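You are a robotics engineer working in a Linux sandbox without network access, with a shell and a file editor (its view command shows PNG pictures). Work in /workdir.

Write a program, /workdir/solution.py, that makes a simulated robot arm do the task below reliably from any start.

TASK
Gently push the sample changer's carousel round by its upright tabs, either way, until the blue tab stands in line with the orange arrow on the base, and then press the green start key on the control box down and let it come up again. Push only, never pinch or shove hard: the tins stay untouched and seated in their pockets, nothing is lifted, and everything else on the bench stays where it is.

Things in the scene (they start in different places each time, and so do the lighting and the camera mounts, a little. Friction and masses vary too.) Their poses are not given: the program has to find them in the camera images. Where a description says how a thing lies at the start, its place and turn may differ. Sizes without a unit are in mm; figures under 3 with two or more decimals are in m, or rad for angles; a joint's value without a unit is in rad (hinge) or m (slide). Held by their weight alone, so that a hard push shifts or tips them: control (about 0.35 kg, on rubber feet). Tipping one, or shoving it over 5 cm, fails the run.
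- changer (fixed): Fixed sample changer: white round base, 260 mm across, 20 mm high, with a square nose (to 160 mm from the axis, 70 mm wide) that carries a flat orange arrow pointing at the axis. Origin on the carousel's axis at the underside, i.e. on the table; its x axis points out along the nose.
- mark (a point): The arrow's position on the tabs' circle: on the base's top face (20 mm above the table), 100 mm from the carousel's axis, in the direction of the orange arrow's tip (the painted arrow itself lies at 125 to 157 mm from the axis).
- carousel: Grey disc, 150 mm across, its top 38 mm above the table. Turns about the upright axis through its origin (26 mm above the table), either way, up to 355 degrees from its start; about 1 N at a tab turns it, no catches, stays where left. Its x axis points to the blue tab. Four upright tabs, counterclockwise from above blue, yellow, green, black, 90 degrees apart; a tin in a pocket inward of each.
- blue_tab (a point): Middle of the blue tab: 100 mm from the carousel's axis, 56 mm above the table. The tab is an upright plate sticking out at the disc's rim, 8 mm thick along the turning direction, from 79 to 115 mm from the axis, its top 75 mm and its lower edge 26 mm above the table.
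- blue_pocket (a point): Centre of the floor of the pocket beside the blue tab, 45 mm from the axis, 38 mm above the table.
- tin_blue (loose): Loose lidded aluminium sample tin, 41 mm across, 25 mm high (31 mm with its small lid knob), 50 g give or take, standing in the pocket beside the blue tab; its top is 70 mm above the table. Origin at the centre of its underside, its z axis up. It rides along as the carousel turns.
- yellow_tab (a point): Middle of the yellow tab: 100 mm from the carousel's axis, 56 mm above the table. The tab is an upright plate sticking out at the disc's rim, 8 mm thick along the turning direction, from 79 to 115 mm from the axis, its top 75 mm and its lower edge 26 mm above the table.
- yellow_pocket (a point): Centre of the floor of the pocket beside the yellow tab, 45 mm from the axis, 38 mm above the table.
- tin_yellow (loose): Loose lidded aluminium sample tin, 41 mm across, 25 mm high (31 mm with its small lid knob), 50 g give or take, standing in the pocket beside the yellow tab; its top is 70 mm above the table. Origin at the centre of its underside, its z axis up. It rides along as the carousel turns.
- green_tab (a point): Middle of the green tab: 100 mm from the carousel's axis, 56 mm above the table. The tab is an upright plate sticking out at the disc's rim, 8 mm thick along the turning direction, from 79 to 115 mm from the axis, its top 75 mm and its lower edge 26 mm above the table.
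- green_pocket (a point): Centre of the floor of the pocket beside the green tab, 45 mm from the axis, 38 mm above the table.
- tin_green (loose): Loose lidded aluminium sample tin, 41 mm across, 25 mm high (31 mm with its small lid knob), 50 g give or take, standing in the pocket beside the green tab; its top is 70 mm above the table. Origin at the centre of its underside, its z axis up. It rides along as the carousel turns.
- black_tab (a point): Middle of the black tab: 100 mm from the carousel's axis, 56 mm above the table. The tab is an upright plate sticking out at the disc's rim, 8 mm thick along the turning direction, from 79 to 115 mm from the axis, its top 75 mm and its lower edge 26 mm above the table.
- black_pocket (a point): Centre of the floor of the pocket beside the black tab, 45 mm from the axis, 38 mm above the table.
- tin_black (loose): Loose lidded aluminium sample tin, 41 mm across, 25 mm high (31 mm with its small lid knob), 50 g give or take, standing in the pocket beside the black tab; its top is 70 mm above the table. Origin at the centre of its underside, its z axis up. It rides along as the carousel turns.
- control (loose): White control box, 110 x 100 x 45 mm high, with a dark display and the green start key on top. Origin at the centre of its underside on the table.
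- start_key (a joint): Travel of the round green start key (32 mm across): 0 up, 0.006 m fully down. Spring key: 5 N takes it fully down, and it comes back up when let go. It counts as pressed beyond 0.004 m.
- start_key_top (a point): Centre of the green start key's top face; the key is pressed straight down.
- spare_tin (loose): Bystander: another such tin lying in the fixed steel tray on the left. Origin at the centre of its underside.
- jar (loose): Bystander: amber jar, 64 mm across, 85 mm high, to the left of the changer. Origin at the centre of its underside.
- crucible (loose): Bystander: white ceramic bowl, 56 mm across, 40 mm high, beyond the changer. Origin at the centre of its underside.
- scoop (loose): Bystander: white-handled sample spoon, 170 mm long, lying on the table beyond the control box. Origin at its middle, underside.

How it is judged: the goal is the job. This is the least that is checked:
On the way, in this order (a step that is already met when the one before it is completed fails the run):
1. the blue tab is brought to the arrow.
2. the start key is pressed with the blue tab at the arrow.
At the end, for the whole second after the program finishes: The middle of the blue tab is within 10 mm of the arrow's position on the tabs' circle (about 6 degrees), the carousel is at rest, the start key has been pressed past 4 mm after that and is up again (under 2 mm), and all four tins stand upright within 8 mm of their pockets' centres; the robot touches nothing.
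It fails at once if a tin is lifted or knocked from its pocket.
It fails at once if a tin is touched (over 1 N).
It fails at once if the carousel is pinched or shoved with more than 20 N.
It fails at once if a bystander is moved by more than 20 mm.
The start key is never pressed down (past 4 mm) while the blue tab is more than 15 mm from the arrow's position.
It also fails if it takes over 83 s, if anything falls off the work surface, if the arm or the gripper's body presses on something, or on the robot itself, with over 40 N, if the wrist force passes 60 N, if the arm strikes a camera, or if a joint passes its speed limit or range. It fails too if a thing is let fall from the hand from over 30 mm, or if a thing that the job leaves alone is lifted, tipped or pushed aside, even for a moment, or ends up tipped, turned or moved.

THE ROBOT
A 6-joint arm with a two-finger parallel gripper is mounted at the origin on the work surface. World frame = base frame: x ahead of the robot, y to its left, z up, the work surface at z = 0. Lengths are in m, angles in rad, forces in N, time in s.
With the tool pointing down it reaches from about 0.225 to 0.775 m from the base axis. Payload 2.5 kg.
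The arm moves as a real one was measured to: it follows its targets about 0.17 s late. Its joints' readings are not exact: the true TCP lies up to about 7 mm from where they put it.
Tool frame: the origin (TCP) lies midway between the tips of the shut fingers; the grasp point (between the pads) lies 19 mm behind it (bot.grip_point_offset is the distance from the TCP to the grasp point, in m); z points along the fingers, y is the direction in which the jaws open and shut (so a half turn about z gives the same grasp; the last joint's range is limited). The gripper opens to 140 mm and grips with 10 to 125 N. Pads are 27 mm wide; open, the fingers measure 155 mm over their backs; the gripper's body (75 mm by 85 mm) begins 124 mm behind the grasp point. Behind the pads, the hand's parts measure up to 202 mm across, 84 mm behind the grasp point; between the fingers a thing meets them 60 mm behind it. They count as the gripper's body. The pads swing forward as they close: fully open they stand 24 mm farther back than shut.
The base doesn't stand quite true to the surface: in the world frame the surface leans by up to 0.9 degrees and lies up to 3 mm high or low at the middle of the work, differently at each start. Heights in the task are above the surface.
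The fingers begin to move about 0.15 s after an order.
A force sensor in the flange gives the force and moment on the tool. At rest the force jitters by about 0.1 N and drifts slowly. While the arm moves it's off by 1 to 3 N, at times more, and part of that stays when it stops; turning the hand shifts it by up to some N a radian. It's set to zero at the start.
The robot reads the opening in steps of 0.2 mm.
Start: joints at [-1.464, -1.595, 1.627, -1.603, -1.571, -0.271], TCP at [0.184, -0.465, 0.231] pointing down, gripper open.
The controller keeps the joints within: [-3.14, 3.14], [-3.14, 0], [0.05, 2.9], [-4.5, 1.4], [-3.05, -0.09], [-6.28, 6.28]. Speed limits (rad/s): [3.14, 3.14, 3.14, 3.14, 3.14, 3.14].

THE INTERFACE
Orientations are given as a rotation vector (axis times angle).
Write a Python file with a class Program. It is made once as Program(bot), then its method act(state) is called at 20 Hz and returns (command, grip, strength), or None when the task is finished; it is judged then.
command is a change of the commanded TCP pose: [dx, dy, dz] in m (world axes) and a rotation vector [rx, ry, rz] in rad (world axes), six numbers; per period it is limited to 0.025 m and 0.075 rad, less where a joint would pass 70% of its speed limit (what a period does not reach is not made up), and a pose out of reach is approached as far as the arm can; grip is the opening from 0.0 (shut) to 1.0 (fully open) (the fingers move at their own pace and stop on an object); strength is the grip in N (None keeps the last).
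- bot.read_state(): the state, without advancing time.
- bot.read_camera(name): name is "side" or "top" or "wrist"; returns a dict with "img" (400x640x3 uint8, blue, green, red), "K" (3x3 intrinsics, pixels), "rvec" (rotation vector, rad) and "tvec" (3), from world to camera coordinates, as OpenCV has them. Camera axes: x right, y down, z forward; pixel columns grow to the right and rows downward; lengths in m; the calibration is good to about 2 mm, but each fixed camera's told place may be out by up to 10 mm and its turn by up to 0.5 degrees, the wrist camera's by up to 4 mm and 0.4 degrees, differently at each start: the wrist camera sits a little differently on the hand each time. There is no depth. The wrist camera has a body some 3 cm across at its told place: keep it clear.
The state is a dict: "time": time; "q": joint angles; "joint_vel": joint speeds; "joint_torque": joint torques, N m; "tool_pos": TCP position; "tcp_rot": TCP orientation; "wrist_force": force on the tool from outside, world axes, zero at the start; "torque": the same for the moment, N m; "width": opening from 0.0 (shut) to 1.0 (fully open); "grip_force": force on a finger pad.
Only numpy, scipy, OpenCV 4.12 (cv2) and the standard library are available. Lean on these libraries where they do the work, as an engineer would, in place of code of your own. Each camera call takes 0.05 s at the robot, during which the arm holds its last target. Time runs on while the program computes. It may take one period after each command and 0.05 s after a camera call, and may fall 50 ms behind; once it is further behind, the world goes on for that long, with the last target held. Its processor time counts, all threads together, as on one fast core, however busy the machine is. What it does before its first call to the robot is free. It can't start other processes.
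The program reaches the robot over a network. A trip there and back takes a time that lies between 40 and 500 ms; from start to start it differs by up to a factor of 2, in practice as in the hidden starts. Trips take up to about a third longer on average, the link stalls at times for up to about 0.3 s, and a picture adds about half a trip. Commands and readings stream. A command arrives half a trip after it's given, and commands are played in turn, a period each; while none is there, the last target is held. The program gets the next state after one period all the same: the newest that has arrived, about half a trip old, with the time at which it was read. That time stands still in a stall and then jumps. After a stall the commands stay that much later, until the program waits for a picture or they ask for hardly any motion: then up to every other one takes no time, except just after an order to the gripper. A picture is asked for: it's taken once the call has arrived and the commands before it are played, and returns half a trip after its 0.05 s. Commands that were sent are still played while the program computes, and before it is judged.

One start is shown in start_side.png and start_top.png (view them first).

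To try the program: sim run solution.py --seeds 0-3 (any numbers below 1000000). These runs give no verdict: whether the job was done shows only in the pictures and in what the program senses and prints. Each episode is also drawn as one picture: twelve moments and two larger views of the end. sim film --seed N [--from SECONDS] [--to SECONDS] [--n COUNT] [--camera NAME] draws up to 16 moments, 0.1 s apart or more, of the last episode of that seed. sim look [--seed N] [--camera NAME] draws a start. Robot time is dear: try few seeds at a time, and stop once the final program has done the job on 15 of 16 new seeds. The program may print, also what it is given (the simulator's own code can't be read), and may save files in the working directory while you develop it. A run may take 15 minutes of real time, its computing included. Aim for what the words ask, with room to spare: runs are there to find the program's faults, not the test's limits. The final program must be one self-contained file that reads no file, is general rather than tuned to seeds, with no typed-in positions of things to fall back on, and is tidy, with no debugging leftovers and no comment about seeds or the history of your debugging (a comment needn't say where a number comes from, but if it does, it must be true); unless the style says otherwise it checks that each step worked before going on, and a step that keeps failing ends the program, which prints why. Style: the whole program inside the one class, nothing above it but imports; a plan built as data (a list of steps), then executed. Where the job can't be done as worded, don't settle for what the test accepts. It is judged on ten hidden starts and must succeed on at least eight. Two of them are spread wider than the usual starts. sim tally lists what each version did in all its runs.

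View /workdir/start_side.png

View /workdir/start_top.png

```bash
cd /workdir; ls -la; sim --help; nproc; python3 -c "import cv2,scipy;print(cv2.__version__,scipy.__version__)"
```

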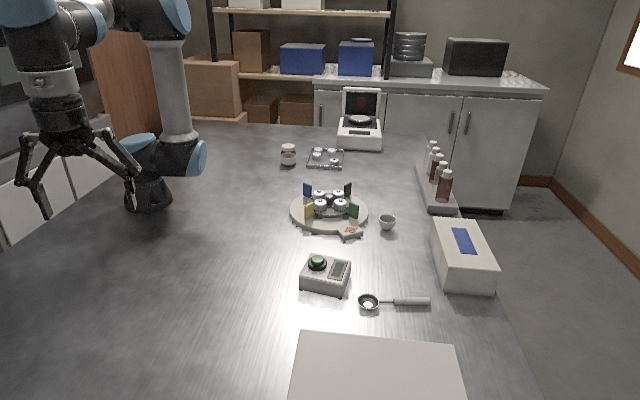

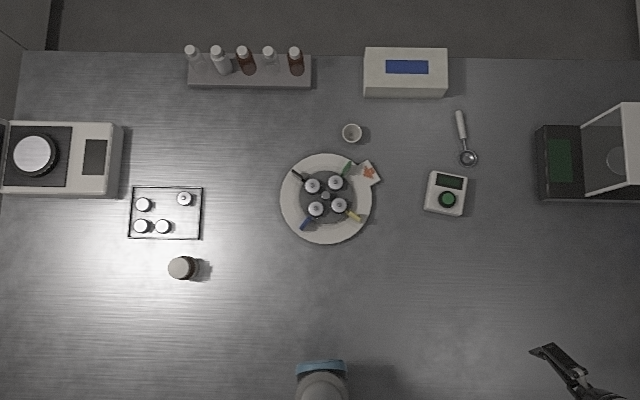

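```text
total 656
drwxr-xr-x  3 agent agent   4096 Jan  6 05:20 .
drwxr-xr-x 23 root  root    4096 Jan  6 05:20 ..
drwxr-xr-x  2 agent agent   4096 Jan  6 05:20 pics
-rw-r--r--  1 agent agent 336629 Jan  1  1970 start_side.png
-rw-r--r--  1 agent agent 317671 Jan  1  1970 start_top.png
usage: sim [-h] {run,look,film,tally} ...

positional arguments:
  {run,look,film,tally}

options:
  -h, --help            show this help message and exit
4
4.12.0 1.16.1
```

```bash
cd /workdir; for c in run look film tally; do sim $c --help; done; ls pics; sim look --seed 1 --camera wrist; for s in 1 2 3 4 5 6; do sim look --seed $s --camera top; done
```

```text
usage: sim run [-h] [--seeds SEEDS] [--film] program

positional arguments:
  program

options:
  -h, --help     show this help message and exit
  --seeds SEEDS
  --film
usage: sim look [-h] [--seed SEED] [--camera CAMERA]

options:
  -h, --help       show this help message and exit
  --seed SEED
  --camera CAMERA
usage: sim film [-h] [--seed SEED] [--from START] [--to STOP] [--n N]
                [--camera CAMERA]

options:
  -h, --help       show this help message and exit
  --seed SEED
  --from START
  --to STOP
  --n N
  --camera CAMERA
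usage: sim tally [-h] [program]

positional arguments:
  program

options:
  -h, --help  show this help message and exit
picture: /workdir/pics/look_1.png
picture: /workdir/pics/look_2.png
picture: /workdir/pics/look_3.png
picture: /workdir/pics/look_4.png
picture: /workdir/pics/look_5.png
picture: /workdir/pics/look_6.png
picture: /workdir/pics/look_7.png
```

```bash
cd /workdir; python3 -c "
import cv2,numpy as np
im=[cv2.imread(f'pics/look_{i}.png') for i in range(1,8)]
print([i.shape for i in im])
cv2.imwrite('m.png',np.vstack([np.hstack(im[1:3]),np.hstack(im[3:5]),np.hstack(im[5:7])]))"
```

View /workdir/m.png

View /workdir/pics/look_1.png

```text
[(400, 640, 3), (400, 640, 3), (400, 640, 3), (400, 640, 3), (400, 640, 3), (400, 640, 3), (400, 640, 3)]
```

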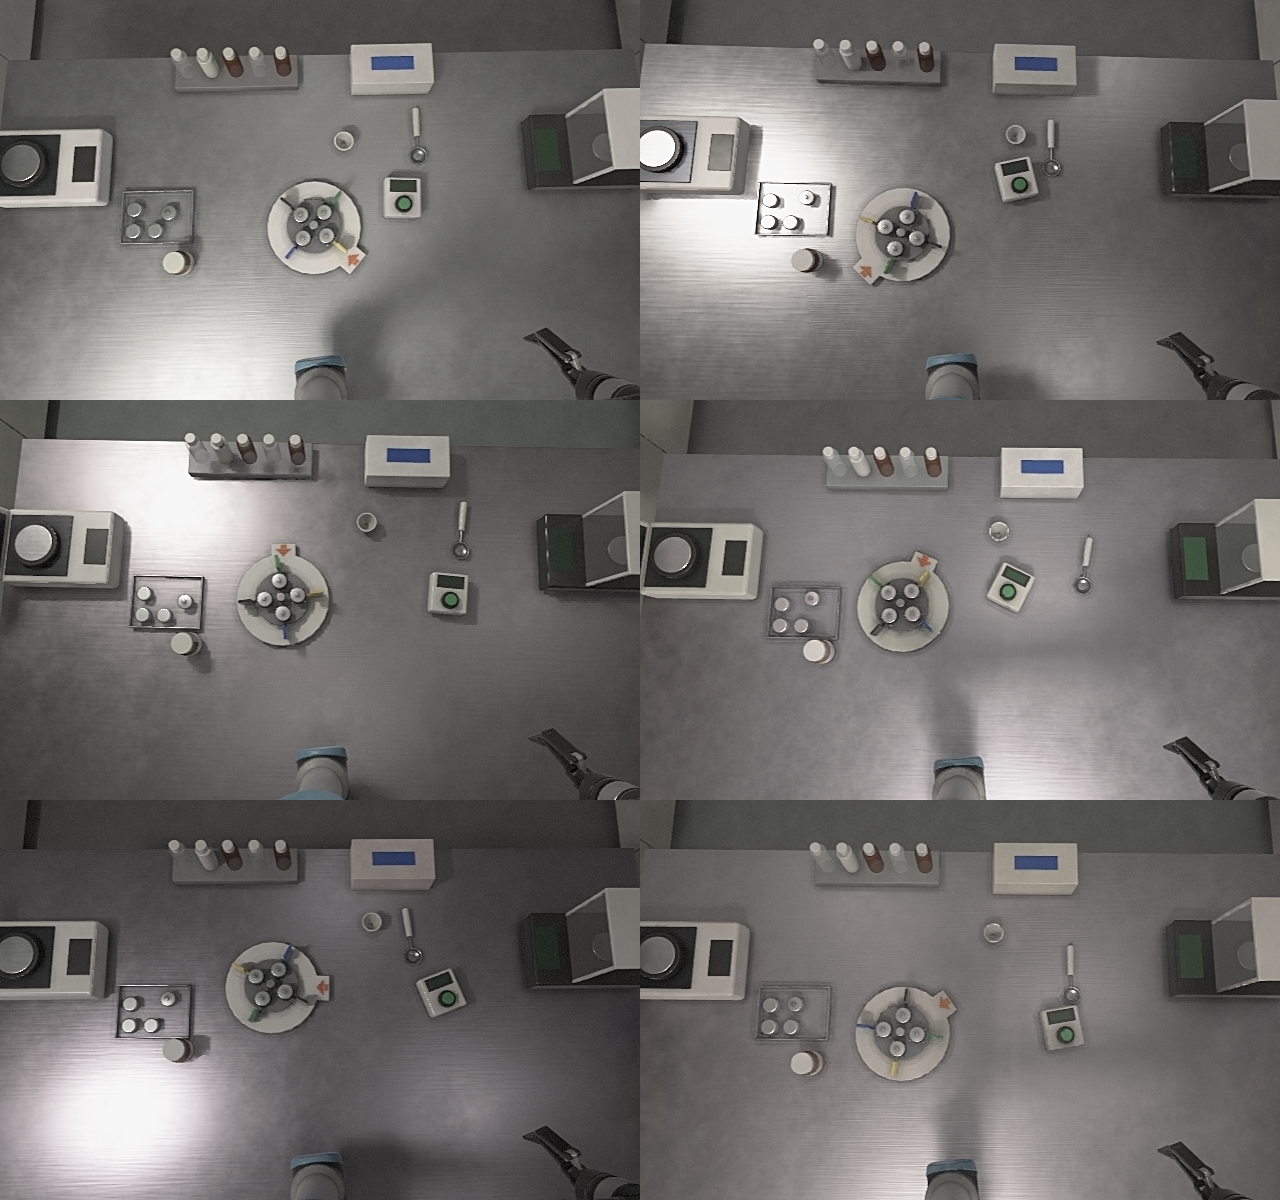

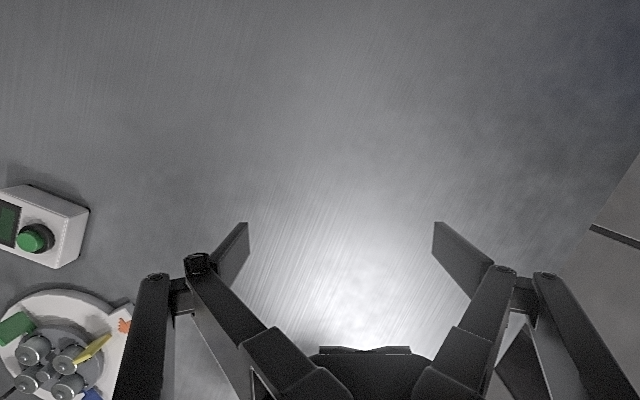

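```bash
cd /workdir; mkdir -p data; cat > probe.py <<'E'
import numpy as np, cv2, pickle, time
from scipy.spatial.transform import Rotation as R
class Program:
    def __init__(s,bot):
        s.bot=bot; s.log=[]; s.g=s.run()
    def snap(s,n):
        c=s.bot.read_camera(n); st=s.bot.read_state(); s.log.append((n,c,st)); return c,st
    def move(s,p,r,v=0.3):
        d=p-s.p; w=(r*s.r.inv()).as_rotvec()
        n=int(max(np.linalg.norm(d)/v,np.linalg.norm(w)/0.8)*1.57*20)+2
        u=(1-np.cos(np.linspace(0,np.pi,n+1)))/2
        for k in np.diff(u): yield np.r_[d*k,w*k]
        s.p=p;s.r=r
        for k in range(15): yield np.zeros(6)
    def run(s):
        st=s.bot.read_state(); print(st, s.bot.grip_point_offset)
        s.p=np.array(st['tool_pos']); s.r=R.from_rotvec(st['tcp_rot'])
        print(s.r.as_matrix())
        for n in ('top','side','wrist'):
            c,st=s.snap(n); Rm=cv2.Rodrigues(np.array(c['rvec']))[0]; C=-Rm.T@np.array(c['tvec']); print(n,c['K'],C,Rm,st['time'])
        print('cam in tool',s.r.inv().apply(C-s.p), s.r.as_matrix().T@Rm.T)
        r0=s.r
        for p,yaw in (((.45,0,.23),1.2),((.45,0,.15),1.2),((.45,-.2,.15),1.2),((.5,0,.2),0)):
            yield from s.move(np.array(p),R.from_euler('z',yaw)*r0)
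            c,st=s.snap('wrist'); print(st['time'],st['tool_pos'],st['q'],st['wrist_force'])
            s.snap('top');s.snap('side')
        pickle.dump(s.log,open('/workdir/data/probe.pkl','wb'))
    def act(s,st):
        c=next(s.g,None)
        return None if c is None else (c,0.0,20)
E
sim run probe.py --seeds 1; python3 -c "
import pickle,cv2,numpy as np
L=pickle.load(open('data/probe.pkl','rb'))
im=[c['img'] for n,c,s in L if n=='wrist'][1:]+[L[-4][1]['img'],L[-7][1]['img']]
cv2.imwrite('m.png',np.vstack([np.hstack(im[0:2]),np.hstack(im[2:4]),np.hstack(im[4:6])]))"
```

View /workdir/m.png

```text
seed 1: ran (15.23 s)
  peaks (forces smoothed over 0.04 s; joint_speed as a share of its limit): {'wrist_N': 1.31, 'joint_speed': 0.33}
  printed:
    {'time': 0.0, 'q': array([-1.4643  , -1.5945  ,  1.6272  , -1.603512, -1.5708  , -0.271296]), 'joint_vel': array([-0.00072779,  0.00029986, -0.00153002, -0.00015619,  0.0016567 ,
            0.00157287]), 'joint_torque': array([ 3.05831396e-01, -2.27540743e+01, -2.36659891e+01, -2.63634781e+00,
            4.85278474e-02,  2.02467503e-02]), 'tool_pos': array([ 0.18444436, -0.46475016,  0.23120006]), 'tcp_rot': array([ 2.59904559e+00, -1.76478791e+00,  1.15147304e-05]), 'wrist_force': array([0., 0., 0.]), 'torque': array([0.00830498, 0.00553634, 0.00312941]), 'grip_force': 0.0, 'width': 1.0003499999999999} 0.0188
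    [[ 3.68869379e-01 -9.29481243e-01 -1.98640953e-06]
     [-9.29481243e-01 -3.68869379e-01 -1.59748543e-05]
     [ 1.41156018e-05  7.73896500e-06 -1.00000000e+00]]
    top [[433.54750416   0.         326.10225145]
     [  0.         433.54750416 200.45673842]
     [  0.           0.           1.        ]] [0.40082633 0.00444135 1.21905113] [[-0.02018044 -0.99978648 -0.00444339]
     [-0.98816151  0.02062145 -0.15202497]
     [ 0.15208414  0.00132286 -0.98836666]] 0.1917
    side [[368.54789482   0.         315.51082684]
     [  0.         368.54789482 196.68914244]
     [  0.           0.           1.        ]] [ 0.67600566 -1.00625342  0.60246742] [[ 0.99698731  0.06710384 -0.03890208]
     [-0.00272633 -0.47091614 -0.88217377]
     [-0.07751687  0.87962211 -0.46931447]] 0.4083
    wrist [[278.60043212   0.         322.19551913]
     [  0.         278.60043212 195.44138234]
     [  0.           0.           1.        ]] [ 0.22959156 -0.53478407  0.45446281] [[-9.29812443e-01 -3.68032887e-01  7.84402817e-04]
     [-3.56770545e-01  9.01877979e-01  2.43579330e-01]
     [-9.03526396e-02  2.26203240e-01 -9.69880660e-01]] 0.6417
    cam in tool [ 0.08175177 -0.01612837 -0.22326172] [[-8.99661879e-04 -9.69876956e-01 -2.43593681e-01]
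     [ 9.99999294e-01 -1.06175507e-03  5.34129333e-04]
     [-7.76676557e-04 -2.43593028e-01  9.69877226e-01]]
    4.6167 [4.50006630e-01 6.32364037e-06 2.29996788e-01] [-0.302352 -1.717908  1.742268 -1.595172 -1.570788 -0.309348] [ 1.32421919  4.25867432 -0.12417542]
    6.675 [4.49991403e-01 2.42809240e-06 1.49994966e-01] [-0.302352 -1.69278   1.927008 -1.805016 -1.570812 -0.309372] [ 1.42851681  4.37843257 -0.02147503]
    9.3333 [ 0.44999665 -0.19999171  0.14998652] [-0.693792 -1.586508  1.828908 -1.813176 -1.570812 -0.700812] [1.54674772 4.77344893 0.14156807]
    13.3333 [5.00016843e-01 2.53198964e-06 2.00002077e-01] [-0.271308 -1.589148  1.701792 -1.683468 -1.570788  0.921696] [-0.15524989  0.16438141  0.1919504 ]
seed 1 drawn, picture: /workdir/pics/film_1_1.png
1 run
```

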